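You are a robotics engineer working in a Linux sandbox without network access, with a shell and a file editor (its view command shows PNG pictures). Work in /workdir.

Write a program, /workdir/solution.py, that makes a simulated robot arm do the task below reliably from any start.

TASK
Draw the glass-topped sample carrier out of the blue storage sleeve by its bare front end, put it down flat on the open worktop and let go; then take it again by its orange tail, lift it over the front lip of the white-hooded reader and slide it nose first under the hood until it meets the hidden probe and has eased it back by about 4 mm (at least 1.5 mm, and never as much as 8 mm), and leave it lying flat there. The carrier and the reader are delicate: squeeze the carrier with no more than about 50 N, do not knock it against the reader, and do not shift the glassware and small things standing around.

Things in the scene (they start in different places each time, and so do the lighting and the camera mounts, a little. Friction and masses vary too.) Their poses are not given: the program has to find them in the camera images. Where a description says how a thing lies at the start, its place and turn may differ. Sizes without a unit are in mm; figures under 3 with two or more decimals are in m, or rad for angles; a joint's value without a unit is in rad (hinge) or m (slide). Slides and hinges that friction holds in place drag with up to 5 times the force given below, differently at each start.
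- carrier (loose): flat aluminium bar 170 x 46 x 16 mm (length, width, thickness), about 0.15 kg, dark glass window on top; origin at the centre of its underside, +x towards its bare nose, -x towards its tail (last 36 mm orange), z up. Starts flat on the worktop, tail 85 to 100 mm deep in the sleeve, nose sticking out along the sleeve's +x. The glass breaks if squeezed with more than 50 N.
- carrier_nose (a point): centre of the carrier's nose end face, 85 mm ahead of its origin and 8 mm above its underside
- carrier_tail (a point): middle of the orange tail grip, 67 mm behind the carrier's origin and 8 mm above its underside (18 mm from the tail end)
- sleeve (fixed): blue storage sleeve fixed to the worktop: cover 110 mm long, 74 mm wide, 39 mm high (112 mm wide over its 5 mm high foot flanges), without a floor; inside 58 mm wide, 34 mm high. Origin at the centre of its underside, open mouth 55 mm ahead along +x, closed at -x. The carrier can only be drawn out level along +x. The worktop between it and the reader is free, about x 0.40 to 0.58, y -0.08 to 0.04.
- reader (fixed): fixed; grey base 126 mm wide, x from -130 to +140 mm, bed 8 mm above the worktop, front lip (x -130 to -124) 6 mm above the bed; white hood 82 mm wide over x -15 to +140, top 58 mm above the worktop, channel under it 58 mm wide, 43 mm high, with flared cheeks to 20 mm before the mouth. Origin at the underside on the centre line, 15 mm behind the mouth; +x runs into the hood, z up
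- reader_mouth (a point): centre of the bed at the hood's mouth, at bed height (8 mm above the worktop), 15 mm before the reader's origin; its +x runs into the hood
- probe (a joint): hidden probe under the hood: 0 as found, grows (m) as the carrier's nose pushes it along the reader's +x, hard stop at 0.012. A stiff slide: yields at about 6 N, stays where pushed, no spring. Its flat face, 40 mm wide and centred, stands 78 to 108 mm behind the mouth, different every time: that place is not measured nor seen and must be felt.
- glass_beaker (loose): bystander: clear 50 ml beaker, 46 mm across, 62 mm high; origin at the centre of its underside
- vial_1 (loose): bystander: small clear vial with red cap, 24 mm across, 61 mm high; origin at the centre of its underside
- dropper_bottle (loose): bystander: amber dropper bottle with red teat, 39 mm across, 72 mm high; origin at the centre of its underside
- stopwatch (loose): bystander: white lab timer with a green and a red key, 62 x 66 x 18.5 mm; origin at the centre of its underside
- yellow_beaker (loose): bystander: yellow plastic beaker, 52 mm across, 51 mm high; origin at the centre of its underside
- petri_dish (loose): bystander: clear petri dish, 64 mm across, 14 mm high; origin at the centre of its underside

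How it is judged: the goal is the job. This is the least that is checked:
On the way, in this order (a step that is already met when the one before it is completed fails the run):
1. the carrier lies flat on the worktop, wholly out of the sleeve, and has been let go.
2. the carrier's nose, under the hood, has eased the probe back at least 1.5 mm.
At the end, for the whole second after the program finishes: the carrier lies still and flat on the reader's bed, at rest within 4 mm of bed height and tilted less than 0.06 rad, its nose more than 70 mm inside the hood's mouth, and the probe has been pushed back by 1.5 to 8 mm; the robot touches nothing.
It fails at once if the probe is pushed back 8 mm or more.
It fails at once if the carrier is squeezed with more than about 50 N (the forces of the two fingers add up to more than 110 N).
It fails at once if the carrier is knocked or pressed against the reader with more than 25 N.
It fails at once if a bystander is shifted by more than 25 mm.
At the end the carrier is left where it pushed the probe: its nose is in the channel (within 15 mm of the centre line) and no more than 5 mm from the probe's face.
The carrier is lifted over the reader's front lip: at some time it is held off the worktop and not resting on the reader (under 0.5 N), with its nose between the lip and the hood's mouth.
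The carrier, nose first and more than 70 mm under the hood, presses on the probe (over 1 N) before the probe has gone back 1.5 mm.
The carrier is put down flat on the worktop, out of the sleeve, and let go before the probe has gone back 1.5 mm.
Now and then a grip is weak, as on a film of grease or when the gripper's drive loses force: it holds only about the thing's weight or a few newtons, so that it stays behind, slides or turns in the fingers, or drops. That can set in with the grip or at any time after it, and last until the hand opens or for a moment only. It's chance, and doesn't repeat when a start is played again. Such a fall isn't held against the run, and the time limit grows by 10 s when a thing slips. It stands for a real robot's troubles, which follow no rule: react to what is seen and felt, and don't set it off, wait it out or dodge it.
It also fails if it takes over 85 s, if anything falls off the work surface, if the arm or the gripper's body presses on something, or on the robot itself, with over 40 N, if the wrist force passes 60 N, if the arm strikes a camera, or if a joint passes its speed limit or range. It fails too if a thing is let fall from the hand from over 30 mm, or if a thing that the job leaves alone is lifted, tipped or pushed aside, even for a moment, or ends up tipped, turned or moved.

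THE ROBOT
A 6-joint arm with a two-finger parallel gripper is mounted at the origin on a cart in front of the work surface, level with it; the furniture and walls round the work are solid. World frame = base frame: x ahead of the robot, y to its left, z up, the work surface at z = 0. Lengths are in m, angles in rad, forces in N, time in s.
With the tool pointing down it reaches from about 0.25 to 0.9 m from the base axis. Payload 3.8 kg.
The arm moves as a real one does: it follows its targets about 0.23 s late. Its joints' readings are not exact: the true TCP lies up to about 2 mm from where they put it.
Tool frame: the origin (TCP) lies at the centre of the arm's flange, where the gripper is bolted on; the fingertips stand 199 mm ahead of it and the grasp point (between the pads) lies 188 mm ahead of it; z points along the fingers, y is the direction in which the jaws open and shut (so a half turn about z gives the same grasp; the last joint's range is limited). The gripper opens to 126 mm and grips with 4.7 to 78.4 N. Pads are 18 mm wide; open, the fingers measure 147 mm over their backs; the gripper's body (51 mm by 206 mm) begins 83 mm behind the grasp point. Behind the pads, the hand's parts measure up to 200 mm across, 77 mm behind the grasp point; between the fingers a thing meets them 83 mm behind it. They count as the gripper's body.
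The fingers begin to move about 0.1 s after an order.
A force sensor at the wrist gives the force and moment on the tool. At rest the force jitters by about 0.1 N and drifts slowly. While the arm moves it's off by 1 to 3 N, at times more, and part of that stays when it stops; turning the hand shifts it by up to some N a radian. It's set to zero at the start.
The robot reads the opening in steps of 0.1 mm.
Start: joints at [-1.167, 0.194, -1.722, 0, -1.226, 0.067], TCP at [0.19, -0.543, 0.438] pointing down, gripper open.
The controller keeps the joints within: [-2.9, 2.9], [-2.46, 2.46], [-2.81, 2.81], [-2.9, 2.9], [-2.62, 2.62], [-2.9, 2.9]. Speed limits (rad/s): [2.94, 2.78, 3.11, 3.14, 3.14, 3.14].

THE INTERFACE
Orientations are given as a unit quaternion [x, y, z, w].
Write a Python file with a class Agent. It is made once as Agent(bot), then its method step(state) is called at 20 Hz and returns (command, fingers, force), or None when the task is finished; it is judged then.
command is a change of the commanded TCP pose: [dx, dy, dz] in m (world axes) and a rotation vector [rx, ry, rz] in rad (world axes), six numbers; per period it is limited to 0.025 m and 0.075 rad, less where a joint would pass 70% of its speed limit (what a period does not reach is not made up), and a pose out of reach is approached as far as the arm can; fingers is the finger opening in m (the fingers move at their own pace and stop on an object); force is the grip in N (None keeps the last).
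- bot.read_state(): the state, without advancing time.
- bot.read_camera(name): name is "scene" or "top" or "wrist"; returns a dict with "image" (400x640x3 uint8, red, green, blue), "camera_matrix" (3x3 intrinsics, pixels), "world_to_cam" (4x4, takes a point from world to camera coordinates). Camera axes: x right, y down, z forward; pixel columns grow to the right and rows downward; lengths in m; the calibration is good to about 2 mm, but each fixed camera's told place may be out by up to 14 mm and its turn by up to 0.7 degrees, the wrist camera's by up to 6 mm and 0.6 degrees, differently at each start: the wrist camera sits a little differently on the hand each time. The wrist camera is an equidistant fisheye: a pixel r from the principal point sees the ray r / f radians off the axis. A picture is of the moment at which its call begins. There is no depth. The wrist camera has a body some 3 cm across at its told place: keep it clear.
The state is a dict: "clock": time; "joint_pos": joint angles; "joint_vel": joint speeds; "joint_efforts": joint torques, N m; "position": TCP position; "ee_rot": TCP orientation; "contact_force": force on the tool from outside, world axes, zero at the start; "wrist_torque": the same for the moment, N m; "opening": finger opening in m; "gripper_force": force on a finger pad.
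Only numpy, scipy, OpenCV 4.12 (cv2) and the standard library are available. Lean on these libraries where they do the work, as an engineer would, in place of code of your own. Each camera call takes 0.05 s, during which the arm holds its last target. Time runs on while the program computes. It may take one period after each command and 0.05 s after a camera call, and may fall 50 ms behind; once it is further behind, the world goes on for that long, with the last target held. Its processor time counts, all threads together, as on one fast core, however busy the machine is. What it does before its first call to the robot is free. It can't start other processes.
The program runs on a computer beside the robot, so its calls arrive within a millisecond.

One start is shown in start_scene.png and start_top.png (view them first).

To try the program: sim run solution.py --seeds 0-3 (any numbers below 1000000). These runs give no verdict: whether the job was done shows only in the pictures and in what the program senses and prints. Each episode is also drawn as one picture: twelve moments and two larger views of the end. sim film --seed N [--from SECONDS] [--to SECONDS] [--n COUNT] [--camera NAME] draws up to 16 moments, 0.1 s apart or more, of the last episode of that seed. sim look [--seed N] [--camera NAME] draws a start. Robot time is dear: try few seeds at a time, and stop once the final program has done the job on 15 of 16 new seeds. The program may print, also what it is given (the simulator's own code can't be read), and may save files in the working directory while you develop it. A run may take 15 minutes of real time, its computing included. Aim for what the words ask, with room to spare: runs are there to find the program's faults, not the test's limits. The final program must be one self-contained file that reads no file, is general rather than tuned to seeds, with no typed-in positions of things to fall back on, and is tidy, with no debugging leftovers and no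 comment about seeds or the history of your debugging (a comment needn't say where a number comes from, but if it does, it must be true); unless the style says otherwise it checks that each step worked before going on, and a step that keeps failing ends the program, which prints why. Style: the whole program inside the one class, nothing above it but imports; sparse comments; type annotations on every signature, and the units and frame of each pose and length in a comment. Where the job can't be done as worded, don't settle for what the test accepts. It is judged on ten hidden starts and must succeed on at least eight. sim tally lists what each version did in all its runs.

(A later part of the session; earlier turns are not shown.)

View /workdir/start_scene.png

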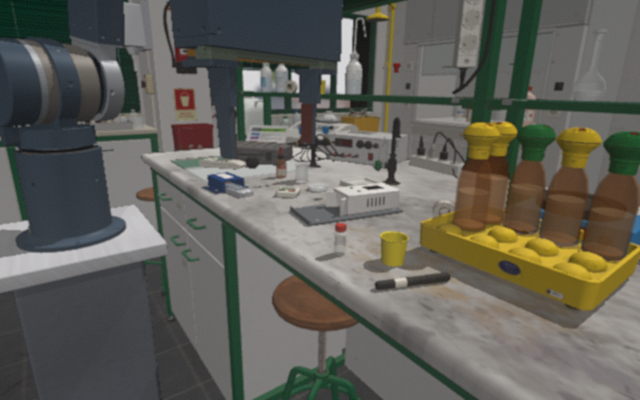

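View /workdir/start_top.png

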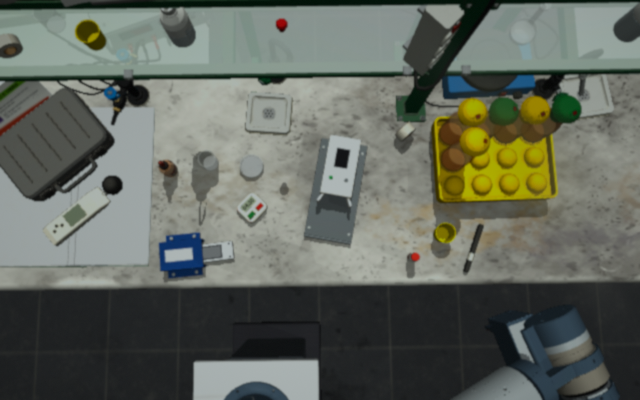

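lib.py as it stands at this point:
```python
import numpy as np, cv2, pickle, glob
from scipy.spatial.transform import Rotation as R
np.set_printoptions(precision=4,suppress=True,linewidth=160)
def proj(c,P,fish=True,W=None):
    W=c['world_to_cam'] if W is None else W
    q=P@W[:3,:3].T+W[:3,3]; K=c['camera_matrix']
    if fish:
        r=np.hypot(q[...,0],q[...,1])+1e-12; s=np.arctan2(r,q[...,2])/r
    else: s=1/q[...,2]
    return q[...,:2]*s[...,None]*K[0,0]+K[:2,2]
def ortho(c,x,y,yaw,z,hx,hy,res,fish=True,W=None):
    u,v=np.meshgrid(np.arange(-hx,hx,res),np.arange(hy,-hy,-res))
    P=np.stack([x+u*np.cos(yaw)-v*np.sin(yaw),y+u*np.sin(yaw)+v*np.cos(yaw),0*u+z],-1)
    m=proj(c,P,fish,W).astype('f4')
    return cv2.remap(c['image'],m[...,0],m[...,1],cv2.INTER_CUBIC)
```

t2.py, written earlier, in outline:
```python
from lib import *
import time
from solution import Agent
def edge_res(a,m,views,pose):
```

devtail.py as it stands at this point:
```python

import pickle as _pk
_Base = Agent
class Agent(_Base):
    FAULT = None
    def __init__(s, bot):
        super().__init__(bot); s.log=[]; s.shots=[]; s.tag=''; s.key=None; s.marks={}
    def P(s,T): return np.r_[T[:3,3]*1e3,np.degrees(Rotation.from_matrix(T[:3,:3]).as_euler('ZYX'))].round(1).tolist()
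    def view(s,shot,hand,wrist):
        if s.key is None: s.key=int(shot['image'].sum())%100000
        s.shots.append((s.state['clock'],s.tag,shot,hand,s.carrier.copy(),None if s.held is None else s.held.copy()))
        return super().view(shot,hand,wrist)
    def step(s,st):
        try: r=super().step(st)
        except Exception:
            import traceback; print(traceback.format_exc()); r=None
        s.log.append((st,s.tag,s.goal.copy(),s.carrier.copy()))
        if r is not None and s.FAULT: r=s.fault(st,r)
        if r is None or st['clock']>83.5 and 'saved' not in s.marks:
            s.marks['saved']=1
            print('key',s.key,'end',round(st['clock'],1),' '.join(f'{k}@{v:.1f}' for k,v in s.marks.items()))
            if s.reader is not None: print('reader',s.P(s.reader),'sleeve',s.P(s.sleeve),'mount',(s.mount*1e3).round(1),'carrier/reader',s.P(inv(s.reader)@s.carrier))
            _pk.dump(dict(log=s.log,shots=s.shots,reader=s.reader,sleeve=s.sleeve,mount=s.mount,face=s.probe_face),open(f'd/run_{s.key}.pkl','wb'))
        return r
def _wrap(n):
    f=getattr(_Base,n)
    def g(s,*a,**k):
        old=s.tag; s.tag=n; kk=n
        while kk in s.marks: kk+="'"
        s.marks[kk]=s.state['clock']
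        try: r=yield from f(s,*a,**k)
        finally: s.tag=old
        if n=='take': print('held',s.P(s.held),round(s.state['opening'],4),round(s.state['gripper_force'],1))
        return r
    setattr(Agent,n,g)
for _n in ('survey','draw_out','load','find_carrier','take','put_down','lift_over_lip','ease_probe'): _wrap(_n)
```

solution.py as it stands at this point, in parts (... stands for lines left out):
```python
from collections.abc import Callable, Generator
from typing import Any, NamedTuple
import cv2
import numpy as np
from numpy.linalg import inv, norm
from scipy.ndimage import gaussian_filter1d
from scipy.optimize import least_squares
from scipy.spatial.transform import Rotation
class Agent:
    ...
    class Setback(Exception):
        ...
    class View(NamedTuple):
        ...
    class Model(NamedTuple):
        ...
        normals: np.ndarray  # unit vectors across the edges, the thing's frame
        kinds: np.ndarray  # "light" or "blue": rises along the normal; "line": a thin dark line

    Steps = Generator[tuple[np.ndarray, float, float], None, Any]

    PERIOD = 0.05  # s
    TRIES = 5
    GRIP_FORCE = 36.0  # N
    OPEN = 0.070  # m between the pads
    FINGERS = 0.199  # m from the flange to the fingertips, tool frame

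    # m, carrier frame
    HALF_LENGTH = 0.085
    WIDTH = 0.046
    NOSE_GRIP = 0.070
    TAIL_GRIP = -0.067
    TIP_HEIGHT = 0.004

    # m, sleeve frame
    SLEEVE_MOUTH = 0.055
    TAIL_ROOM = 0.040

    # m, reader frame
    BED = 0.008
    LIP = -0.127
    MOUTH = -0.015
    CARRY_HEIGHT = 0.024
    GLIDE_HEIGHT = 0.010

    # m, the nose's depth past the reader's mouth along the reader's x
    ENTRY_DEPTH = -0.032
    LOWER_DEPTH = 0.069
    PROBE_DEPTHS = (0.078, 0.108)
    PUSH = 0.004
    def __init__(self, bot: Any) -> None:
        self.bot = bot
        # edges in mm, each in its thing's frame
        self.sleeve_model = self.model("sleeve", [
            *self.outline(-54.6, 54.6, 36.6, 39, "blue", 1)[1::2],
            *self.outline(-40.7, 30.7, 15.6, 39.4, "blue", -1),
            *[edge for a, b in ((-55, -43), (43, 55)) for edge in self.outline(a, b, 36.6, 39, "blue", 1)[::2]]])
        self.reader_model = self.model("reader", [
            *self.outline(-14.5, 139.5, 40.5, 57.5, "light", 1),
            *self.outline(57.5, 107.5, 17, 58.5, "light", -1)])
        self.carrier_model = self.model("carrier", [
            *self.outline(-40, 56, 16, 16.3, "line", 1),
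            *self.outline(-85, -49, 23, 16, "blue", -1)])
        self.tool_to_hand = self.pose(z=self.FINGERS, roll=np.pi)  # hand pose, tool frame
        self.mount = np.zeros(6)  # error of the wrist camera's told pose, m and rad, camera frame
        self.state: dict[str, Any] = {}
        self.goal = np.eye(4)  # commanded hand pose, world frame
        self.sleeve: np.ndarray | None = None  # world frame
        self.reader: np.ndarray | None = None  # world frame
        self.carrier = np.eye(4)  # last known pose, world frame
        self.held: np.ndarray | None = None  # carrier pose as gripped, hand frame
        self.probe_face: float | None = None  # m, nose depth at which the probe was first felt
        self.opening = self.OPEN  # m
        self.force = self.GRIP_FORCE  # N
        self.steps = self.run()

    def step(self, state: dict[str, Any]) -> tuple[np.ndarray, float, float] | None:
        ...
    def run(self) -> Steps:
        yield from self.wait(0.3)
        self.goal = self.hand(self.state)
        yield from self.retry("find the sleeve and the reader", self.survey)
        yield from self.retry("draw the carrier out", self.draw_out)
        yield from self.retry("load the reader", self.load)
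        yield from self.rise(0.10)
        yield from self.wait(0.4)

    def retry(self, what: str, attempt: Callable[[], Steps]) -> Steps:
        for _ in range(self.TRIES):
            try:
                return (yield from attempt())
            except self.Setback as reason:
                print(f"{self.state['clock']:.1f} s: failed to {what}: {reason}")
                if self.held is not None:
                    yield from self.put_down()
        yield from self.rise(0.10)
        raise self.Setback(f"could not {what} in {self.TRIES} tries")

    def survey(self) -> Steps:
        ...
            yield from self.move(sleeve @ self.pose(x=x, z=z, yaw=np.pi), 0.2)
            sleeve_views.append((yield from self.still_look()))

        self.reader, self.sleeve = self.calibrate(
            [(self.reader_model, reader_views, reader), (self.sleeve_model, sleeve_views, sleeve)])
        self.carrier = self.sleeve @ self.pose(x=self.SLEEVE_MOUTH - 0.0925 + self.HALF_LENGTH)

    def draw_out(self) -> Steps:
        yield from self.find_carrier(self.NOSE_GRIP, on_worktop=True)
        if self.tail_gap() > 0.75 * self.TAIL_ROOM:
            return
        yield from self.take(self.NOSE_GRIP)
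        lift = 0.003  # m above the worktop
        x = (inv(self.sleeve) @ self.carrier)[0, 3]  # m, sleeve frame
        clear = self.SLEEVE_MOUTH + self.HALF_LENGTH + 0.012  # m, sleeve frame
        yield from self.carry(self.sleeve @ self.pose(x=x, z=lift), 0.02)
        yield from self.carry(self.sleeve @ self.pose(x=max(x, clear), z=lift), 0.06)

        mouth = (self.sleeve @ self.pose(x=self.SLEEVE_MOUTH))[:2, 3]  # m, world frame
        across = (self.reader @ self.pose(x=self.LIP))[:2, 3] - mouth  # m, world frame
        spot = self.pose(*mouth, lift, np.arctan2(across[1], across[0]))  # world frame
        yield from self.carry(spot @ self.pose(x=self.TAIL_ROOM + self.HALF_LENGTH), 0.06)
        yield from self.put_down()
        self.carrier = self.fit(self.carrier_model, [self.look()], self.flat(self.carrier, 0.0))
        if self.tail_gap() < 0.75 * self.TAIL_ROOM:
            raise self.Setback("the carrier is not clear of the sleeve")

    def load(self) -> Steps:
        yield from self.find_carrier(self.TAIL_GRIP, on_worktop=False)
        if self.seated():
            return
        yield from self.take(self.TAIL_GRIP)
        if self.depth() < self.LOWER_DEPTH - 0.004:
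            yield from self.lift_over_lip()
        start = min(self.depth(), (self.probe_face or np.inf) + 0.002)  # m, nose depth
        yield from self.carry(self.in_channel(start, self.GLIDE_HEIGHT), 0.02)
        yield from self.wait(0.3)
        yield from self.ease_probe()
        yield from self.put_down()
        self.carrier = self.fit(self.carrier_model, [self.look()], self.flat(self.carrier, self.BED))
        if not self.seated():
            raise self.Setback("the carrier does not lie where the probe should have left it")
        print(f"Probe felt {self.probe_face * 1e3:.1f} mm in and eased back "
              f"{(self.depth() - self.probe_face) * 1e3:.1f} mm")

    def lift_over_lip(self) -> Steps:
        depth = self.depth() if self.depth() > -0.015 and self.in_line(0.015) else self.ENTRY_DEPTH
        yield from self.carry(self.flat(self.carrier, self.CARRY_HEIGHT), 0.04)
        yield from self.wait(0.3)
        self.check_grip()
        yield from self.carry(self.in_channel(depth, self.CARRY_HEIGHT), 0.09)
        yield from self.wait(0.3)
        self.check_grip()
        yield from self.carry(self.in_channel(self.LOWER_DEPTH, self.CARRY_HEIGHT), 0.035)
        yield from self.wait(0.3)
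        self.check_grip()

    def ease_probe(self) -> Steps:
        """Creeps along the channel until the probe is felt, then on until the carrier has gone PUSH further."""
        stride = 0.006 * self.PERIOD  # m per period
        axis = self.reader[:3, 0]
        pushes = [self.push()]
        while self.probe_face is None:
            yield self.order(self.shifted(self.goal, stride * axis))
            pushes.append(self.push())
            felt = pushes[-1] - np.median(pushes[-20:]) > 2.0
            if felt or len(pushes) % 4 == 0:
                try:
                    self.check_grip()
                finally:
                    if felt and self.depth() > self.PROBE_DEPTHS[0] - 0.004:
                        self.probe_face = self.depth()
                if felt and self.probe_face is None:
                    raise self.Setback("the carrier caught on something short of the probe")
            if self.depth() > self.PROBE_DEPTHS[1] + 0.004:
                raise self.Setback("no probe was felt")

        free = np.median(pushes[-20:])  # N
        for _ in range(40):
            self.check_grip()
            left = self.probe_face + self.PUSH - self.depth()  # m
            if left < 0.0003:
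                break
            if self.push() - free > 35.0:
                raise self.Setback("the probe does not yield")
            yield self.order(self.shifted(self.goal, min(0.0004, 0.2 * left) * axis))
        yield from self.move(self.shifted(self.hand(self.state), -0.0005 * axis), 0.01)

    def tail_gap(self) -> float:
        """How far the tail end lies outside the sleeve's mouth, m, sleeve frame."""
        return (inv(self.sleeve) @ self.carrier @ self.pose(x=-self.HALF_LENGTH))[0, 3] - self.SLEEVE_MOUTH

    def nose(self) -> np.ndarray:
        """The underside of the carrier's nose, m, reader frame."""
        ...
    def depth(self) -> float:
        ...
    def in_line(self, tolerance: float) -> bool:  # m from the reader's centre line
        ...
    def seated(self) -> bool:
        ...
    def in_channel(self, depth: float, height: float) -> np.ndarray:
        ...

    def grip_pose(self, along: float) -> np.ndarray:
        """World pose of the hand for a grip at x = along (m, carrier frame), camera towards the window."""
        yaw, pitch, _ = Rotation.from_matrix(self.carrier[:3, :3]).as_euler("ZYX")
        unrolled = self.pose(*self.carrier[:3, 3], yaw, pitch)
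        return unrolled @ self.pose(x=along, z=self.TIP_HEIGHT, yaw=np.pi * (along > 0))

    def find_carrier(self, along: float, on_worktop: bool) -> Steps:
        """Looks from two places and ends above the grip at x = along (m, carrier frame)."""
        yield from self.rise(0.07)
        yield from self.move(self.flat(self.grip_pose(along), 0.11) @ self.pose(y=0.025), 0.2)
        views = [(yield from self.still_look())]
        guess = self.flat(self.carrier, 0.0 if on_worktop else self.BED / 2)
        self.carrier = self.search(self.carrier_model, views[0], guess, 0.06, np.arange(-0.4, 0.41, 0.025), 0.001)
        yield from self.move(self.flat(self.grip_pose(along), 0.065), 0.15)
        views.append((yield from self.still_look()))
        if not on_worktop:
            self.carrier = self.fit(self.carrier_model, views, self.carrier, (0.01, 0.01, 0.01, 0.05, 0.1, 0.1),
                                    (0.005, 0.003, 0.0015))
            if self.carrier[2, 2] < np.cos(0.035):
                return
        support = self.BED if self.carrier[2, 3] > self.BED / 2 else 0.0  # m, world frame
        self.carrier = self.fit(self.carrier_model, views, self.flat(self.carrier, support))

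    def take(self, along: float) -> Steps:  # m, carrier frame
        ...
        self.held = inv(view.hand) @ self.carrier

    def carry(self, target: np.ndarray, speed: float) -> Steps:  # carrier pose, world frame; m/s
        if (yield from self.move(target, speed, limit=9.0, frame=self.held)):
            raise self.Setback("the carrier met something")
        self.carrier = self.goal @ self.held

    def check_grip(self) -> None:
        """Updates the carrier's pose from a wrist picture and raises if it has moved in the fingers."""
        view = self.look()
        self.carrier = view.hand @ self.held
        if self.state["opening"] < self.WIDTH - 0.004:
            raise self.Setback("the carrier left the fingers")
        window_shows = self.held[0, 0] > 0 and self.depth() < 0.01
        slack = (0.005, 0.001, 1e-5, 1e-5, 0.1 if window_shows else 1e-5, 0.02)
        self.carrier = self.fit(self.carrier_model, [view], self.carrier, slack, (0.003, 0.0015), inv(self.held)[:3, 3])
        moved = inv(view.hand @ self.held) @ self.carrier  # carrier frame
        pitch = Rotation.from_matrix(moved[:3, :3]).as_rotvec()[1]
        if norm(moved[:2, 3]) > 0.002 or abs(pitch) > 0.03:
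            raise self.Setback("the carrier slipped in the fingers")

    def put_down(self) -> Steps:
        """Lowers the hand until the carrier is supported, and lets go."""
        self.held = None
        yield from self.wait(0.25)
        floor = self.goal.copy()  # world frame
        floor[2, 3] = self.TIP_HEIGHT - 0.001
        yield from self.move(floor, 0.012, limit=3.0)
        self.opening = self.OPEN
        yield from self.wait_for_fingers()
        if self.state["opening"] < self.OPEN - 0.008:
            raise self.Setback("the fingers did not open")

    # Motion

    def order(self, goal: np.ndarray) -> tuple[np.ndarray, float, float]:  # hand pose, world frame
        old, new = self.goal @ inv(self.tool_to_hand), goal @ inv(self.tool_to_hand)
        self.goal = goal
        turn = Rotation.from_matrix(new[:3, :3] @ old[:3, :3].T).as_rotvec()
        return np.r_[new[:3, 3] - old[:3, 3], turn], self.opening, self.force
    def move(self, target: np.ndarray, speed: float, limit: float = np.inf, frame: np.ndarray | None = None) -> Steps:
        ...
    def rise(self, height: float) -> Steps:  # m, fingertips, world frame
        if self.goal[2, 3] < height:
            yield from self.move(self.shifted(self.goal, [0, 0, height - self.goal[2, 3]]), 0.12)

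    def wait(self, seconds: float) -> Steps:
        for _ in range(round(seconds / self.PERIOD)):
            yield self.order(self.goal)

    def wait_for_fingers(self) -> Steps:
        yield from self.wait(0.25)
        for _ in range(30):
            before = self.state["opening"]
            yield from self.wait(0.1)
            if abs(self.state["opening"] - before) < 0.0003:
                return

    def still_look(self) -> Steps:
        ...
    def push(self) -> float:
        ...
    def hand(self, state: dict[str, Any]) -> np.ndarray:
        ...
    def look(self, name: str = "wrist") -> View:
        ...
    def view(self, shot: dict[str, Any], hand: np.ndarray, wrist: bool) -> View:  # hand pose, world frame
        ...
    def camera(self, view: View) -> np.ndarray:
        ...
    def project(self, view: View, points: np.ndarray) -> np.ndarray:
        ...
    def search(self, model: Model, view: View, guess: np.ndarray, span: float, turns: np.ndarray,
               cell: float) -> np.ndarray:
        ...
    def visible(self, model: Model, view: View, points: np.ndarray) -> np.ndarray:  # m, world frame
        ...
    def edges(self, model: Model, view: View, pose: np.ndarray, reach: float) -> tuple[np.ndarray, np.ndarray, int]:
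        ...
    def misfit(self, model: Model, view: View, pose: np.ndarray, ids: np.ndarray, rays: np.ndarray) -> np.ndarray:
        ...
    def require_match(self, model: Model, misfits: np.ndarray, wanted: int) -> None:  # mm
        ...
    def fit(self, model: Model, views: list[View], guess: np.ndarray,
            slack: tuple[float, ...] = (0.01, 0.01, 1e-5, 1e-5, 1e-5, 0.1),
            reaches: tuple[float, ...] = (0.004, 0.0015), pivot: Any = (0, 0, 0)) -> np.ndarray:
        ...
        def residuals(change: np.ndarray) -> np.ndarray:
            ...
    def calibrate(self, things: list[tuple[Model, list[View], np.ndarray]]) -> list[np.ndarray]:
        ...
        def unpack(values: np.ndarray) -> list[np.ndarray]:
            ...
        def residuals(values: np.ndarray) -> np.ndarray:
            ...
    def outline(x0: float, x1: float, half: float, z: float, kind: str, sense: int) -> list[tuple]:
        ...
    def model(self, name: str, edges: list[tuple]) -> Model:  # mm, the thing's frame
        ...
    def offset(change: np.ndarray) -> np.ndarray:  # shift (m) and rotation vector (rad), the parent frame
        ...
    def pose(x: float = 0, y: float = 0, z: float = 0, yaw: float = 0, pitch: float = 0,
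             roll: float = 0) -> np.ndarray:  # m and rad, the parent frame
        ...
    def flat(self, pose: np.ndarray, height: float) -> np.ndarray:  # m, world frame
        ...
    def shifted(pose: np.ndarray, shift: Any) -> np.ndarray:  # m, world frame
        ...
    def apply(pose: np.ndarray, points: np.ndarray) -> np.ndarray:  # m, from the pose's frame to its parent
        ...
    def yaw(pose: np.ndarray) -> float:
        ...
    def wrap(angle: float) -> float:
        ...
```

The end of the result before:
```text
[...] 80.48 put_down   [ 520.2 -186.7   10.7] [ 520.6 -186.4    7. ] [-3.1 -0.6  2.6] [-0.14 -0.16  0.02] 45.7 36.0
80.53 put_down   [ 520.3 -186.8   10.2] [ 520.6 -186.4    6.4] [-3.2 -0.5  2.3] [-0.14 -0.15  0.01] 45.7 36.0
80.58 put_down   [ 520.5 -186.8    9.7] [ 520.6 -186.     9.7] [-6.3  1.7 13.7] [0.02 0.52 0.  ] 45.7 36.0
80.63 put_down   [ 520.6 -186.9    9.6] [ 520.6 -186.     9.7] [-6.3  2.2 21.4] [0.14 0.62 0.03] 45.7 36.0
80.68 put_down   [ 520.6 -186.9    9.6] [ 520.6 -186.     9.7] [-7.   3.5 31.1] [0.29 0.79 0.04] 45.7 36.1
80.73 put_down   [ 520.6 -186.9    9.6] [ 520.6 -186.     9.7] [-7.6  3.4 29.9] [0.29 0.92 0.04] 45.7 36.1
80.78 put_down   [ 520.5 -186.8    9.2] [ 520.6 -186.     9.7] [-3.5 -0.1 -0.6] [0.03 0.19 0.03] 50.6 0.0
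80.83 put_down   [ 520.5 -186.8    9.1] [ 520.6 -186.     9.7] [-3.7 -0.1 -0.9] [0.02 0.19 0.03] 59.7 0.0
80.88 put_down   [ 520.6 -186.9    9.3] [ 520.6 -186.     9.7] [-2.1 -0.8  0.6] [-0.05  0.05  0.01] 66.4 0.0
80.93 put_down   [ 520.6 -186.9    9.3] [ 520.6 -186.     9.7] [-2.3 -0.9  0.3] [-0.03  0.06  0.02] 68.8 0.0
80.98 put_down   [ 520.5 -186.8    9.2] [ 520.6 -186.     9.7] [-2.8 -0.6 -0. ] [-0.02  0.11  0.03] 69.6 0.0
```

```bash
cd /workdir; rm d/run_69650.pkl; cat > t4.py <<'E'
from lib import *
from t2 import *
from scipy.optimize import least_squares
log,shots=pickle.load(open('d/rec.pkl','rb'))
a=Agent(None);a.mount=np.array([-2,-2.6,-.9,1.9,2.9,-.7])/1e3
idx=[i for i,s in enumerate(shots) if i>30 and np.linalg.inv(s['world_to_cam'])[2,3]>0.23]
print(idx)
ims=[shots[i]['image'] for i in (idx[0],idx[1],idx[1]+1,idx[0]-1)]
c=shots[idx[1]];W=np.linalg.inv(np.linalg.inv(c['world_to_cam'])@a.offset(a.mount))
car=[l[3] for l in log if l[0]['clock']>44][0];print(P(car))
im=ortho(c,car[0,3],car[1,3],a.yaw(car),0.016,0.128,0.04,0.0002,W=W).copy();h,w=im.shape[:2]
for k in range(-30,31): cv2.line(im,(w//2+k*50,h//2-6),(w//2+k*50,h//2+6),(255,0,0))
cv2.imwrite('m.png',np.vstack([np.hstack(ims[:2]),np.hstack(ims[2:]),im[:,:1280]])[...,::-1])
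Q=np.array([l[0]['joint_pos'] for l in log]);X=np.array([l[0]['position'] for l in log])
def fk(p,q):
    d1,a2,a3,d4,d6,a1=p
    t1=q[:,1];t2=t1-q[:,2];t3=t2-q[:,4]
    return np.c_[a1+a2*np.sin(t1)+d4*np.sin(t2)+a3*np.cos(t2)+d6*np.sin(t3),d1+a2*np.cos(t1)+d4*np.cos(t2)-a3*np.sin(t2)+d6*np.cos(t3)]
r=least_squares(lambda p:(fk(p,Q)-np.c_[np.hypot(X[:,0],X[:,1]),X[:,2]]).ravel(),[.3,.4,0,.4,.1,0]);print(r.x,abs(r.fun).max())
for st,tag,g,c in log:
    if 14.9<st['clock']<15.8 or 52.2<st['clock']<53.2 or 68<st['clock']<69 or 76.7<st['clock']<79.6: print(f"{st['clock']:.2f}",(st['joint_pos']*1e3).round(1),st['joint_efforts'].round(1))
E
python3 t4.py
```

View /workdir/m.png

```text
[39, 40, 43, 44, 47, 48]
[481.12  -6.91   3.   -87.98   0.     0.  ]
[ 0.052   0.4575  0.0028  0.5105 -0.1104  0.0079] 0.004750327559545631
14.91 [  195.6   298.9 -2150.3     1.5  -692.  -1150.5] [-6.5 -4.9  5.6 -2.3  2.8 -0.5]
14.96 [  195.6   298.9 -2150.3     1.5  -692.  -1150.5] [-6.2 -4.8  5.4 -2.5  2.8 -0.5]
15.01 [  195.6   298.9 -2150.3     1.5  -692.  -1150.5] [-5.9 -4.7  5.4 -2.5  2.8 -0.5]
15.06 [  195.6   298.9 -2150.3     1.5  -692.  -1150.5] [-5.7 -4.7  5.4 -2.7  2.8 -0.5]
15.11 [  195.6   298.9 -2150.3     1.5  -691.9 -1150.5] [-5.4 -4.5  5.3 -2.7  2.8 -0.5]
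15.21 [  195.6   298.9 -2150.3     1.5  -692.  -1150.5] [-4.9 -4.4  5.2 -2.9  2.8 -0.5]
15.26 [  195.6   298.9 -2150.3     1.5  -692.  -1150.5] [-4.6 -4.4  5.1 -3.   2.8 -0.5]
15.31 [  195.6   298.9 -2150.3     1.5  -692.  -1150.5] [-4.2 -5.1  4.9 -3.1  2.8 -0.5]
15.36 [  195.6   298.9 -2150.3     1.5  -691.9 -1150.5] [-3.6 -7.4  4.4 -3.2  2.6 -0.4]
15.46 [  195.6   298.8 -2150.5     1.5  -691.8 -1150.5] [ -1.3 -18.5   3.7  -3.3   2.3   0.5]
15.51 [  195.6   298.8 -2150.5     1.5  -691.9 -1149.5] [ -0.3 -24.7   2.2  -3.2   2.    0.5]
15.56 [  195.6   298.7 -2150.6     1.5  -691.9 -1147.7] [  1.  -33.5   1.3  -3.1   1.6   0.6]
15.61 [  195.6   298.7 -2150.8     1.5  -691.9 -1145.3] [  2.5 -43.7  -0.   -3.    1.3   0.6]
15.66 [  195.6   298.7 -2150.9     1.4  -691.9 -1143.2] [  1.7 -41.9  -0.1  -2.8   1.1   0.6]
15.71 [  195.6   298.6 -2150.8     1.4  -691.9 -1143.1] [ -1.  -29.1   2.1  -2.7   1.3   0.3]
15.76 [  195.6   298.7 -2150.9     1.4  -691.9 -1143.1] [ -2.4 -21.9   3.7  -2.6   1.6  -0.2]
52.25 [  270.8   339.5 -2117.4  -136.4  -710.3  1908.2] [16.1 -6.5  5.3 -4.7  2.7  0.5]
52.30 [  270.8   339.5 -2117.4  -136.4  -710.3  1908.2] [16.1 -6.4  5.2 -4.6  2.7  0.6]
52.40 [  270.8   339.5 -2117.4  -136.4  -710.3  1908.2] [16.  -6.2  5.1 -4.7  2.7  0.5]
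52.45 [  270.8   339.5 -2117.4  -136.4  -710.3  1908.2] [15.9 -6.3  5.  -4.6  2.6  0.5]
52.50 [  270.8   339.5 -2117.4  -136.4  -710.3  1908.1] [14.8 -7.8  5.1 -4.4  2.6  0.4]
52.55 [  270.8   339.4 -2117.4  -136.4  -710.3  1908.1] [ 11.4 -12.6   5.4  -3.7   2.5   0.1]
52.65 [  270.8   339.5 -2117.4  -136.4  -710.3  1903.9] [ -4.  -35.    6.8   1.2   1.3  -0.6]
52.70 [  270.8   339.4 -2117.4  -136.3  -710.3  1899.5] [-14.1 -49.7   7.8   4.3   0.4  -0.6]
52.75 [  270.5   339.2 -2117.1  -132.   -710.3  1893.4] [-23.  -67.9   9.5   4.8  -1.   -0.6]
52.80 [  268.7   338.1 -2117.4  -124.8  -710.3  1885.1] [-23.  -71.9  11.4   3.9  -2.5  -0.5]
52.85 [  266.    335.7 -2117.4  -116.5  -710.8  1877.2] [ -9.9 -57.4  12.4   2.5  -3.1  -0.4]
52.90 [  264.7   334.1 -2117.4  -115.4  -712.   1876.4] [ -3.  -42.9  11.7   0.9  -2.6  -0.1]
52.95 [  264.7   334.2 -2117.5  -115.4  -712.1  1877.9] [  7.2 -34.9  11.3  -2.6  -2.3   0.6]
53.00 [  264.7   334.1 -2117.5  -115.7  -712.1  1882.3] [ 13.3 -27.5  11.3  -5.4  -2.    0.5]
53.05 [  264.7   334.1 -2117.4  -119.6  -712.1  1886. ] [ 18.  -21.9  11.3  -4.8  -1.7   0.5]
53.10 [  264.8   334.2 -2117.5  -123.5  -712.   1888.5] [ 19.9 -17.   11.3  -4.7  -1.3   0.5]
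53.15 [  265.4   334.2 -2117.5  -126.1  -712.   1890.4] [ 18.  -12.2  11.4  -4.8  -1.1   0.5]
68.03 [  276.    337.3 -2121.2  -139.6  -707.8  1894.1] [16.1 -6.3  5.2 -4.6  2.7  0.5]
68.13 [  276.    337.3 -2121.2  -139.6  -707.8  1894.1] [16.  -6.2  5.1 -4.7  2.7  0.6]
68.18 [  276.    337.3 -2121.2  -139.6  -707.8  1894.1] [15.9 -6.4  5.1 -4.7  2.7  0.5]
68.23 [  276.    337.3 -2121.2  -139.6  -707.8  1894.1] [14.8 -7.9  5.  -4.5  2.6  0.4]
68.28 [  276.    337.3 -2121.2  -139.6  -707.8  1894.1] [ 11.4 -12.9   5.2  -3.6   2.5   0.1]
68.38 [  276.    337.3 -2121.2  -139.6  -707.8  1889.8] [ -4.1 -36.6   6.    1.3   1.5  -0.6]
68.43 [  276.    337.3 -2121.2  -139.3  -707.8  1885.3] [-14.2 -52.2   6.6   4.    0.8  -0.6]
68.48 [  275.8   337.2 -2121.2  -134.1  -707.8  1879.1] [-24.4 -73.6   7.6   3.7  -0.4  -0.5]
68.53 [  273.9   335.8 -2121.2  -125.8  -707.8  1870.7] [-26.2 -82.3   9.2   3.5  -2.1  -0.5]
68.63 [  265.2   326.9 -2121.2  -105.8  -712.1  1848.8] [-19.7 -70.8  13.6   3.2  -2.9  -0.5]
68.68 [  259.9   321.  -2121.2   -96.6  -715.9  1838.3] [-17.4 -63.1  16.1   3.3  -2.9  -0.6]
68.73 [  254.8   315.3 -2121.2   -87.5  -719.1  1827.4] [-18.7 -62.7  19.2   3.5  -3.   -0.6]
68.78 [  249.6   309.8 -2121.2   -77.6  -722.6  1815.6] [-19.6 -63.7  22.9   3.5  -3.   -0.6]
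68.88 [  238.7   299.2 -2121.1   -56.   -730.4  1789.9] [-16.4 -60.2  29.8   3.1  -2.7  -0.5]
68.93 [  233.6   294.5 -2120.2   -46.7  -733.8  1778.8] [-15.2 -57.8  29.3   3.3  -2.8  -0.6]
68.98 [  229.2   290.4 -2118.5   -38.2  -736.7  1768.3] [-16.4 -59.3  28.1   3.4  -2.9  -0.6]
76.73 [ -276.9   391.6 -1946.6     6.2  -802.5   -37.6] [ 16.2 -14.3  27.8  -3.9  -2.7   0.6]
76.78 [ -276.9   392.  -1946.      6.3  -802.7   -37.6] [ 16.2 -13.8  28.1  -3.9  -2.7   0.6]
76.83 [ -276.9   392.1 -1945.7     6.3  -802.9   -37.6] [ 16.2 -13.1  28.4  -3.9  -2.7   0.5]
76.88 [ -276.9   392.2 -1945.6     6.2  -803.    -37.6] [ 16.2 -12.7  28.6  -3.8  -2.7   0.5]
76.93 [ -276.9   392.3 -1945.4     6.2  -803.    -37.6] [ 16.1 -12.5  28.7  -3.8  -2.7   0.5]
77.03 [ -276.9   392.3 -1945.3     6.2  -803.1   -37.6] [ 16.2 -12.3  28.7  -3.8  -2.7   0.5]
77.08 [ -276.9   392.3 -1945.2     6.2  -803.1   -37.5] [ 16.2 -12.2  28.7  -3.7  -2.7   0.5]
77.13 [ -276.9   392.4 -1945.1     6.3  -803.1   -37.6] [ 16.2 -12.1  28.7  -3.7  -2.6   0.5]
77.18 [ -276.9   392.5 -1945.1     6.2  -803.1   -37.6] [ 16.2 -11.7  28.6  -3.7  -2.6   0.5]
77.28 [ -276.9   392.9 -1945.1     6.2  -803.1   -37.6] [ 16.2 -11.2  28.4  -3.6  -2.    0.6]
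77.33 [ -276.9   393.4 -1945.1     6.2  -803.1   -37.6] [ 16.2 -11.3  28.1  -3.6  -1.6   0.5]
77.38 [ -276.9   393.9 -1945.1     6.3  -803.1   -37.6] [ 16.2 -10.5  27.7  -3.6  -0.9   0.5]
77.43 [ -276.9   394.7 -1945.1     6.2  -803.1   -37.6] [16.2 -9.9 27.2 -3.6 -0.   0.5]
77.53 [ -276.9   396.9 -1945.1     6.2  -803.1   -37.6] [ 16.2 -11.6  25.8  -3.5   2.6   0.5]
77.58 [ -276.9   398.1 -1945.1     6.3  -802.8   -37.6] [ 16.2 -12.7  25.   -3.4   3.4   0.5]
77.63 [ -276.9   399.3 -1945.1     6.2  -800.2   -37.6] [ 16.2 -12.1  24.1  -3.5   2.9   0.5]
77.68 [ -276.9   400.4 -1945.1     6.3  -797.7   -37.6] [ 16.2 -11.4  23.1  -3.4   2.9   0.5]
77.78 [ -276.9   402.9 -1945.      6.2  -793.3   -37.6] [ 16.2 -12.1  20.7  -3.3   2.8   0.5]
77.83 [ -276.9   404.2 -1945.      6.3  -791.5   -37.6] [ 16.2 -12.5  19.6  -3.3   2.9   0.5]
77.88 [ -276.9   405.3 -1945.      6.2  -789.8   -37.6] [ 16.2 -11.4  18.1  -3.2   2.8   0.5]
77.93 [ -276.9   406.4 -1945.      6.3  -788.1   -37.6] [ 16.3 -10.3  16.6  -3.2   2.8   0.4]
78.03 [ -276.9   408.9 -1945.      6.2  -784.5   -37.6] [ 16.3 -10.8  13.4  -3.    2.8   0.4]
78.08 [ -276.9   410.1 -1945.      6.2  -783.    -37.6] [ 16.2 -11.6  11.7  -3.1   2.7   0.4]
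78.13 [ -276.9   411.3 -1945.      6.2  -781.7   -37.6] [ 16.3 -11.   10.   -3.    2.6   0.4]
78.18 [ -276.9   412.3 -1945.      6.3  -780.5   -37.6] [ 16.3 -11.    8.3  -2.9   2.6   0.3]
78.28 [ -276.9   414.1 -1945.      6.2  -778.5   -37.6] [ 16.2 -12.4   5.3  -2.8   2.6   0.3]
78.33 [ -276.9   414.8 -1945.4     6.2  -777.4   -37.6] [ 16.3 -12.4   5.9  -2.7   2.2   0.3]
78.38 [ -276.9   415.2 -1946.      6.2  -776.5   -37.6] [ 16.3 -12.    6.2  -2.7   2.    0.3]
78.43 [ -276.9   415.4 -1946.6     6.2  -776.4   -37.6] [ 16.2 -11.6   6.5  -2.6   2.2   0.3]
78.48 [ -276.9   415.5 -1947.1     6.2  -776.4   -37.6] [ 16.3 -11.3   6.7  -2.7   2.2   0.2]
78.53 [ -276.9   415.6 -1947.5     6.2  -776.3   -37.6] [ 16.3 -11.    6.6  -2.5   2.2   0.2]
78.58 [ -276.9   415.7 -1947.7     6.2  -776.3   -37.6] [ 16.3 -10.8   6.4  -2.5   2.2   0.3]
78.63 [ -276.9   415.7 -1947.9     6.2  -776.2   -37.6] [ 16.3 -10.7   6.3  -2.4   2.2   0.2]
78.68 [ -276.9   415.7 -1948.      6.2  -776.2   -37.6] [ 16.3 -10.3   6.4  -2.4   2.1   0.2]
78.73 [ -276.9   415.7 -1948.      6.2  -776.2   -37.6] [16.4 -9.7  7.  -2.3  2.1  0.2]
78.83 [ -276.9   416.2 -1948.      6.2  -776.3   -37.6] [ 16.5 -10.    9.4  -2.3   1.8   0.2]
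78.88 [ -276.9   416.6 -1948.      6.2  -776.2   -37.6] [ 16.5 -10.5  10.9  -2.2   1.6   0.1]
78.93 [ -276.9   417.  -1948.      6.2  -776.2   -37.6] [ 16.7 -10.4  12.8  -2.1   1.4   0.1]
78.98 [ -276.9   417.3 -1948.      6.2  -776.2   -37.6] [ 16.8 -10.3  15.1  -2.1   1.2   0.1]
79.08 [ -276.9   418.2 -1948.      6.2  -776.2   -37.6] [ 16.9 -10.7  20.7  -2.    0.7   0.1]
79.13 [ -276.9   418.6 -1948.      6.2  -776.2   -37.6] [ 17.1 -10.9  23.6  -1.9   0.3   0.1]
79.18 [ -276.9   418.9 -1948.      6.2  -776.2   -37.6] [ 17.3 -10.6  27.   -1.9   0.    0.1]
79.23 [ -276.9   419.3 -1947.8     6.2  -776.3   -37.6] [ 17.4 -10.5  28.6  -1.8  -0.3   0.1]
79.33 [ -276.9   420.2 -1945.6     6.2  -776.3   -37.6] [ 17.8 -11.7  27.8  -1.7  -1.1   0.1]
79.38 [ -276.9   420.6 -1944.1     6.2  -776.3   -37.6] [ 18.  -12.   27.   -1.7  -1.4   0.1]
79.43 [ -276.9   421.  -1942.7     6.3  -776.3   -37.6] [ 18.2 -11.8  26.8  -1.6  -1.9   0.1]
79.53 [ -276.9   421.8 -1940.6     6.3  -776.3   -37.6] [ 18.7 -12.1  27.2  -1.5  -2.8   0.1]
79.58 [ -276.9   422.1 -1939.9     6.2  -776.3   -37.6] [ 18.9 -12.8  27.1  -1.5  -3.4   0.1]
```

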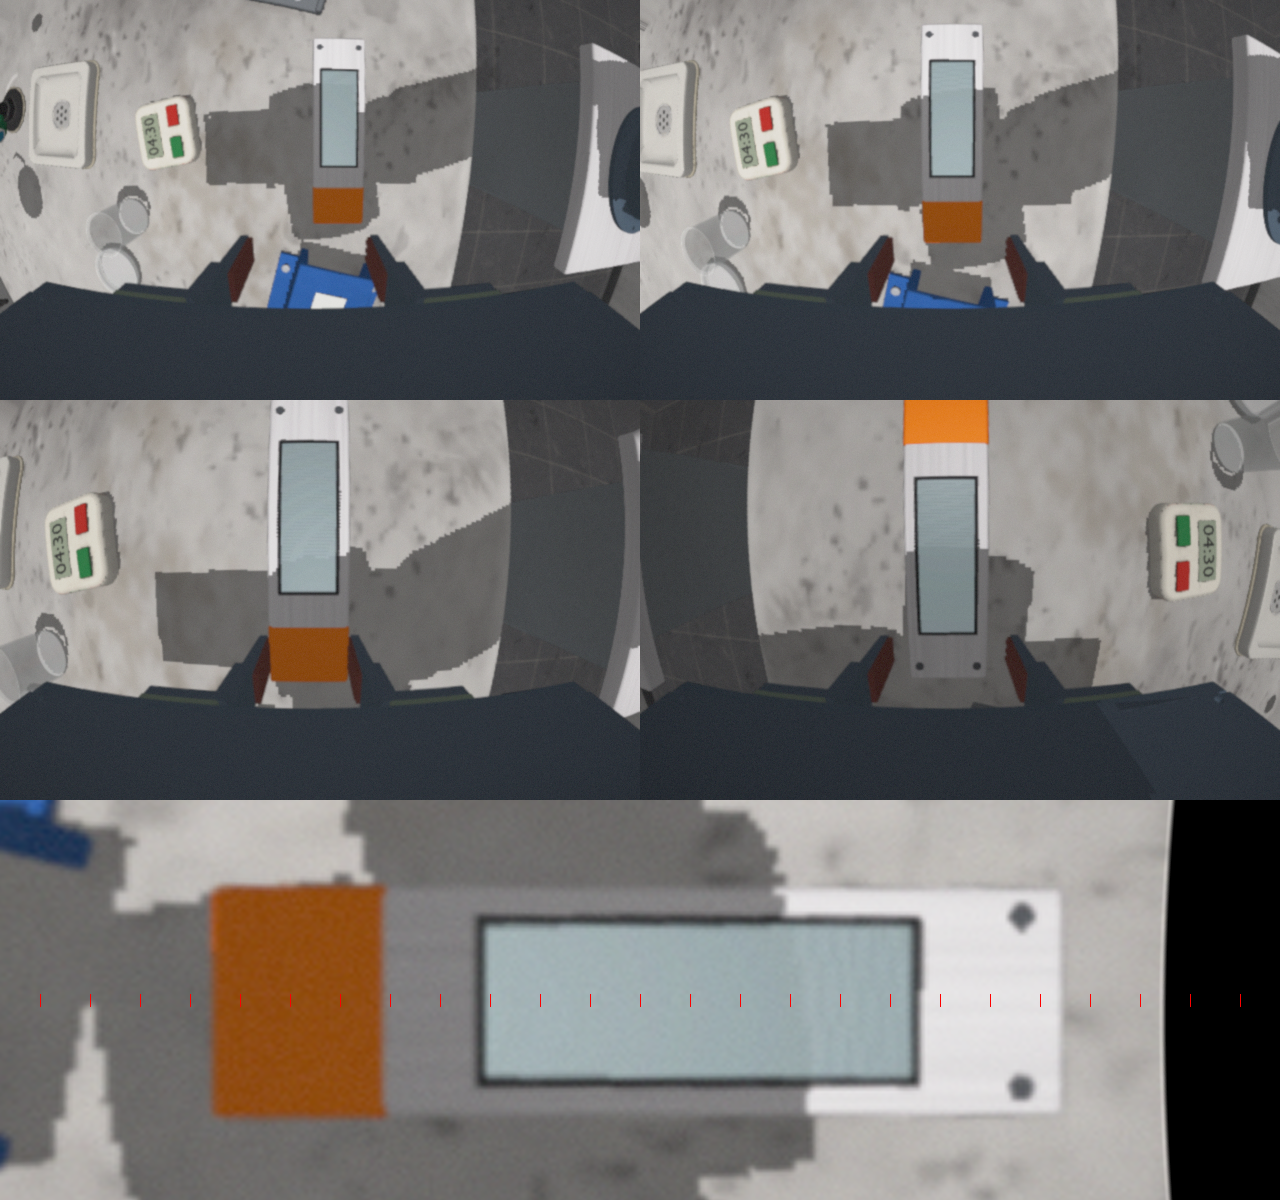

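```bash
cd /workdir; python3 - <<'E'
s=open('solution.py').read()
def rep(a,b):
    global s
    assert s.count(a)==1,a
    s=s.replace(a,b)
def between(a,b,new):
    global s
    i=s.index(a);j=s.index(b,i);s=s[:i]+new+s[j:]
rep('self.outline(-40, 56, 16,','self.outline(-31.2, 56, 16,');rep('self.outline(-85, -49,','self.outline(-85, -50.5,')
rep("    GRIP_FORCE = 36.0  # N\n","    GRIP_FORCE = 36.0  # N\n    LIGHT_FORCE = 5.0  # N\n")
rep("    LIP = -0.127\n","    LIP = (-0.130, -0.124)\n    LIP_HEIGHT = 0.014\n")
rep("GLIDE_HEIGHT = 0.010","GLIDE_HEIGHT = 0.0115")
between("    def draw_out(","    def tail_gap(",'''    def draw_out(self) -> Steps:
        yield from self.find_carrier(self.NOSE_GRIP)
        if self.tail_gap() > 0.75 * self.TAIL_ROOM:
            return
        yield from self.take(self.NOSE_GRIP)
        lift = 0.006  # m above the worktop
        yield from self.lift(lift)
        if self.tail_gap() < 0.012:
            clear = self.SLEEVE_MOUTH + 0.012 + self.HALF_LENGTH  # m, sleeve frame
            yield from self.carry(self.sleeve @ self.pose(x=clear, z=lift), 0.06)

        mouth = (self.sleeve @ self.pose(x=self.SLEEVE_MOUTH))[:2, 3]  # m, world frame
        across = (self.reader @ self.pose(x=self.LIP[0]))[:2, 3] - mouth  # m, world frame
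        lane = self.pose(*mouth, lift, np.arctan2(across[1], across[0]))  # world frame
        yield from self.carry(lane @ self.pose(x=self.TAIL_ROOM + self.HALF_LENGTH), 0.06)
        yield from self.put_down()
        self.carrier = self.fit(self.carrier_model, [self.look()], self.flat(self.carrier, 0.0))
        if self.tail_gap() < 0.75 * self.TAIL_ROOM:
            raise self.Setback("the carrier is not clear of the sleeve")

    def load(self) -> Steps:
        yield from self.find_carrier(self.TAIL_GRIP)
        if self.seated():
            return
        yield from self.take(self.TAIL_GRIP)
        if self.depth() < self.LOWER_DEPTH - 0.004:
            yield from self.lift_over_lip()
        else:
            yield from self.lift(self.GLIDE_HEIGHT)
        start = max(self.LOWER_DEPTH, self.depth() - 0.008)  # m, nose depth
        yield from self.carry(self.in_channel(start, self.GLIDE_HEIGHT), 0.02)
        yield from self.settle()
        if self.probe_face is None:
            yield from self.feel_for_probe()
        yield from self.ease_probe()
        yield from self.put_down()
        self.carrier = self.fit(self.carrier_model, [self.look()], self.flat(self.carrier, self.BED))
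        if not self.seated():
            raise self.Setback("the carrier does not lie where the probe should have left it")

    def lift_over_lip(self) -> Steps:
        between_cheeks = self.depth() > -0.015 and self.in_line(0.015)
        entry = self.depth() if between_cheeks else self.ENTRY_DEPTH  # m, nose depth
        yield from self.lift(self.CARRY_HEIGHT)
        for depth, speed in ((entry, 0.09), (self.LOWER_DEPTH, 0.035)):
            yield from self.carry(self.in_channel(depth, self.CARRY_HEIGHT), speed)
            yield from self.settle()

    def feel_for_probe(self) -> Steps:
        stride = 0.006 * self.PERIOD * self.reader[:3, 0]  # m per period, world frame
        pushes = [self.push()]
        while self.probe_face is None:
            yield self.order(self.shifted(self.goal, stride))
            pushes.append(self.push())
            felt = pushes[-1] - np.median(pushes[-20:]) > 2.5
            if felt or len(pushes) % 4 == 0:
                try:
                    self.check_grip()
                finally:
                    if felt and self.depth() > self.PROBE_DEPTHS[0] - 0.004:
                        self.probe_face = self.depth()
            if felt and self.probe_face is None:
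                raise self.Setback("the carrier caught on something short of the probe")
            if self.depth() > self.PROBE_DEPTHS[1] + 0.004:
                raise self.Setback("no probe was felt")

    def ease_probe(self) -> Steps:
        axis = self.reader[:3, 0]
        for _ in range(3):
            left = self.probe_face + self.PUSH - self.depth()  # m along the reader's x
            if left < 0.0007:
                return
            ahead = (self.goal - self.hand(self.state))[:3, 3] @ axis  # m along the reader's x
            if (yield from self.move(self.shifted(self.goal, (left - ahead) * axis), 0.006, limit=35.0)):
                raise self.Setback("the probe does not yield")
            yield from self.settle(0.0005)

''')
between("    def find_carrier(","    def check_grip(",'''    def ground(self) -> np.ndarray:
        """Heights of the surfaces under the carrier's outline, m, world frame."""
        xs, ys = np.meshgrid(np.linspace(-self.HALF_LENGTH, self.HALF_LENGTH, 60), (-self.WIDTH / 2, self.WIDTH / 2))
        x, y, _ = self.apply(inv(self.reader) @ self.carrier, np.stack([xs, ys, 0 * xs], -1)).T
        over_base = (x > self.LIP[0]) & (abs(y) < self.BASE_HALF_WIDTH)
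        return over_base * np.where(x < self.LIP[1], self.LIP_HEIGHT, self.BED)

    def find_carrier(self, along: float) -> Steps:
        """Looks from two places and ends above the grip at x = along (m, carrier frame)."""
        yield from self.rise(0.07)
        yield from self.move(self.flat(self.grip_pose(along), 0.11) @ self.pose(y=0.025), 0.2)
        views = [(yield from self.still_look())]
        guess = self.flat(self.carrier, self.ground().mean())
        self.carrier = self.search(self.carrier_model, views[0], guess, 0.06, np.arange(-0.4, 0.41, 0.025), 0.001)
        yield from self.move(self.flat(self.grip_pose(along), 0.065), 0.15)
        views.append((yield from self.still_look()))
        if self.ground().any():
            slack = (0.01, 0.01, 0.01, 0.05, 0.1, 0.1)
            self.carrier = self.fit(self.carrier_model, views, self.carrier, slack, (0.005, 0.003, 0.0015))
        if np.ptp(self.ground()) == 0:
            self.carrier = self.fit(self.carrier_model, views, self.flat(self.carrier, self.ground().max()))

    def take(self, along: float) -> Steps:  # m, carrier frame
        grip = self.grip_pose(along)
        yield from self.move(self.shifted(grip, [0, 0, 0.022]), 0.10)
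        if (yield from self.move(grip, 0.04, limit=8.0)):
            yield from self.move(self.shifted(self.goal, [0, 0, 0.003]), 0.02)
        yield from self.settle()
        self.opening, self.force = self.WIDTH - 0.012, 12.0
        yield from self.wait_for_fingers()
        self.force = self.GRIP_FORCE
        yield from self.wait(0.2)
        view = self.look()
        if abs(self.state["opening"] - self.WIDTH) > 0.004:
            raise self.Setback("the fingers did not close on the carrier")
        self.carrier = self.fit(self.carrier_model, [view], self.carrier)
        self.held = inv(view.hand) @ self.carrier

    def lift(self, height: float) -> Steps:  # m, carrier's underside, world frame
        """Lifts straight up: the joints stick, and with any sideways motion the first to give would press down."""
        rise = height - self.apply(self.carrier, np.array([self.TAIL_GRIP, 0, 0]))[2]  # m, world frame
        yield from self.carry(self.shifted(self.goal @ self.held, [0, 0, max(rise, 0.002)]), 0.04, limit=20.0)
        yield from self.settle(0.0015)

    def carry(self, target: np.ndarray, speed: float, limit: float = 9.0) -> Steps:  # carrier pose, world frame; m/s; N
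        if (yield from self.move(target, speed, limit, self.held)):
            raise self.Setback("the carrier met something")
        self.carrier = self.goal @ self.held

''')
between("    def put_down(","    # Motion",'''    def put_down(self) -> Steps:
        """Lowers the carrier in a light grip, so that it slides in the pads rather than being pressed, and lets go."""
        self.held = None
        self.force = self.LIGHT_FORCE
        yield from self.wait(0.3)
        drop = max(0.0, self.goal[2, 3] - self.TIP_HEIGHT - self.ground().max())  # m, world frame
        if not (yield from self.move(self.shifted(self.goal, [0, 0, -drop]), 0.015, limit=5.0)):
            yield from self.settle()
        self.opening, self.force = self.OPEN, 12.0
        yield from self.wait_for_fingers()
        if self.state["opening"] < self.OPEN - 0.008:
            raise self.Setback("the fingers did not open")

''')
rep("    def wait_for_fingers(",'''    def settle(self, tolerance: float = 0.001) -> Steps:  # m between the hand and its goal, world frame
        for count in range(16):
            yield self.order(self.goal)
            if self.held is not None and count % 4 == 3:
                self.check_grip()
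            if count >= 3 and norm((self.hand(self.state) - self.goal)[:3, 3]) < tolerance:
                break
        if self.held is not None:
            self.check_grip()

    def wait_for_fingers(''')
rep("if self.held is not None:\n                    yield from self.put_down()","if self.opening < self.OPEN:\n                    yield from self.put_down()")
rep("    BED = 0.008\n","    BED = 0.008\n    BASE_HALF_WIDTH = 0.063\n")
rep('''        yield from self.retry("load the reader", self.load)
''','''        yield from self.retry("load the reader", self.load)
        print(f"Probe felt {self.probe_face * 1e3:.1f} mm in, eased back {(self.depth() - self.probe_face) * 1e3:.1f} mm")
''')
open('solution.py','w').write(s)
d=open('devtail.py').read()
d=d.replace("shots=s.shots","shots=[(t,g,dict(c,image=cv2.imencode('.jpg',c['image'],[1,97,cv2.IMWRITE_JPEG_SAMPLING_FACTOR,cv2.IMWRITE_JPEG_SAMPLING_FACTOR_444])[1]),*r) for t,g,c,*r in s.shots]").replace("'ease_probe')","'feel_for_probe','ease_probe')").replace("83.5","94")
d=d.replace("""print('key',s.key,'end',round(st['clock'],1),' '.join(f'{k}@{v:.1f}' for k,v in s.marks.items()))""","""print('key',s.key,'end',round(st['clock'],1))
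            pk={}
            for i in range(20,len(s.log)):
                f=norm(s.log[i][0]['contact_force']-np.median([l[0]['contact_force'] for l in s.log[max(0,i-60):i:6]],axis=0)); g=s.log[i][1]
                if f>pk.get(g,(4,))[0]: pk[g]=(round(float(f),1),round(s.log[i][0]['clock'],1))
            print('forces',pk)""")
open('devtail.py','w').write(d)
E
cat solution.py devtail.py > dev.py; sim run dev.py --seeds 0-1
```

```text
seed 0: stopped at 85.00 s: out of time (85.0 s, 1.63 s of it while the program computed)
  peaks (forces smoothed over 0.04 s; joint_speed as a share of its limit): {'wrist_N': 12.01, 'joint_speed': 0.44}
  printed:
    held [69.4, -0.1, -4.5, -179.5, -0.1, -0.0] 0.0457 36.0
    held [67.0, -0.7, -4.5, 0.0, 0.0, -0.0] 0.0457 36.0
    54.3 s: failed to load the reader: the carrier does not lie where the probe should have left it
    held [66.6, -0.4, -4.5, 0.3, 0.0, 0.0] 0.0457 36.0
    70.7 s: failed to load the reader: the carrier does not lie where the probe should have left it
    held [66.6, -0.2, -4.5, 0.4, 0.1, -0.0] 0.0457 36.0
seed 1: stopped at 85.00 s: out of time (85.0 s, 1.7 s of it while the program computed)
  peaks (forces smoothed over 0.04 s; joint_speed as a share of its limit): {'wrist_N': 12.15, 'joint_speed': 0.45}
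  printed:
    held [69.5, 0.2, -4.5, -179.7, -0.0, -0.0] 0.0457 36.0
    held [67.2, -0.2, -4.5, 0.0, 0.0, -0.0] 0.0457 36.0
    52.8 s: failed to load the reader: the carrier does not lie where the probe should have left it
    held [66.8, 0.0, -4.5, 0.2, 0.0, 0.1] 0.0457 36.0
    68.9 s: failed to load the reader: the carrier does not lie where the probe should have left it
    held [66.8, 0.1, -4.5, 0.3, 0.1, -0.0] 0.0457 36.0
seed 0 drawn, picture: /workdir/pics/film_6_0.png
seed 1 drawn, picture: /workdir/pics/film_6_1.png
2 run
```

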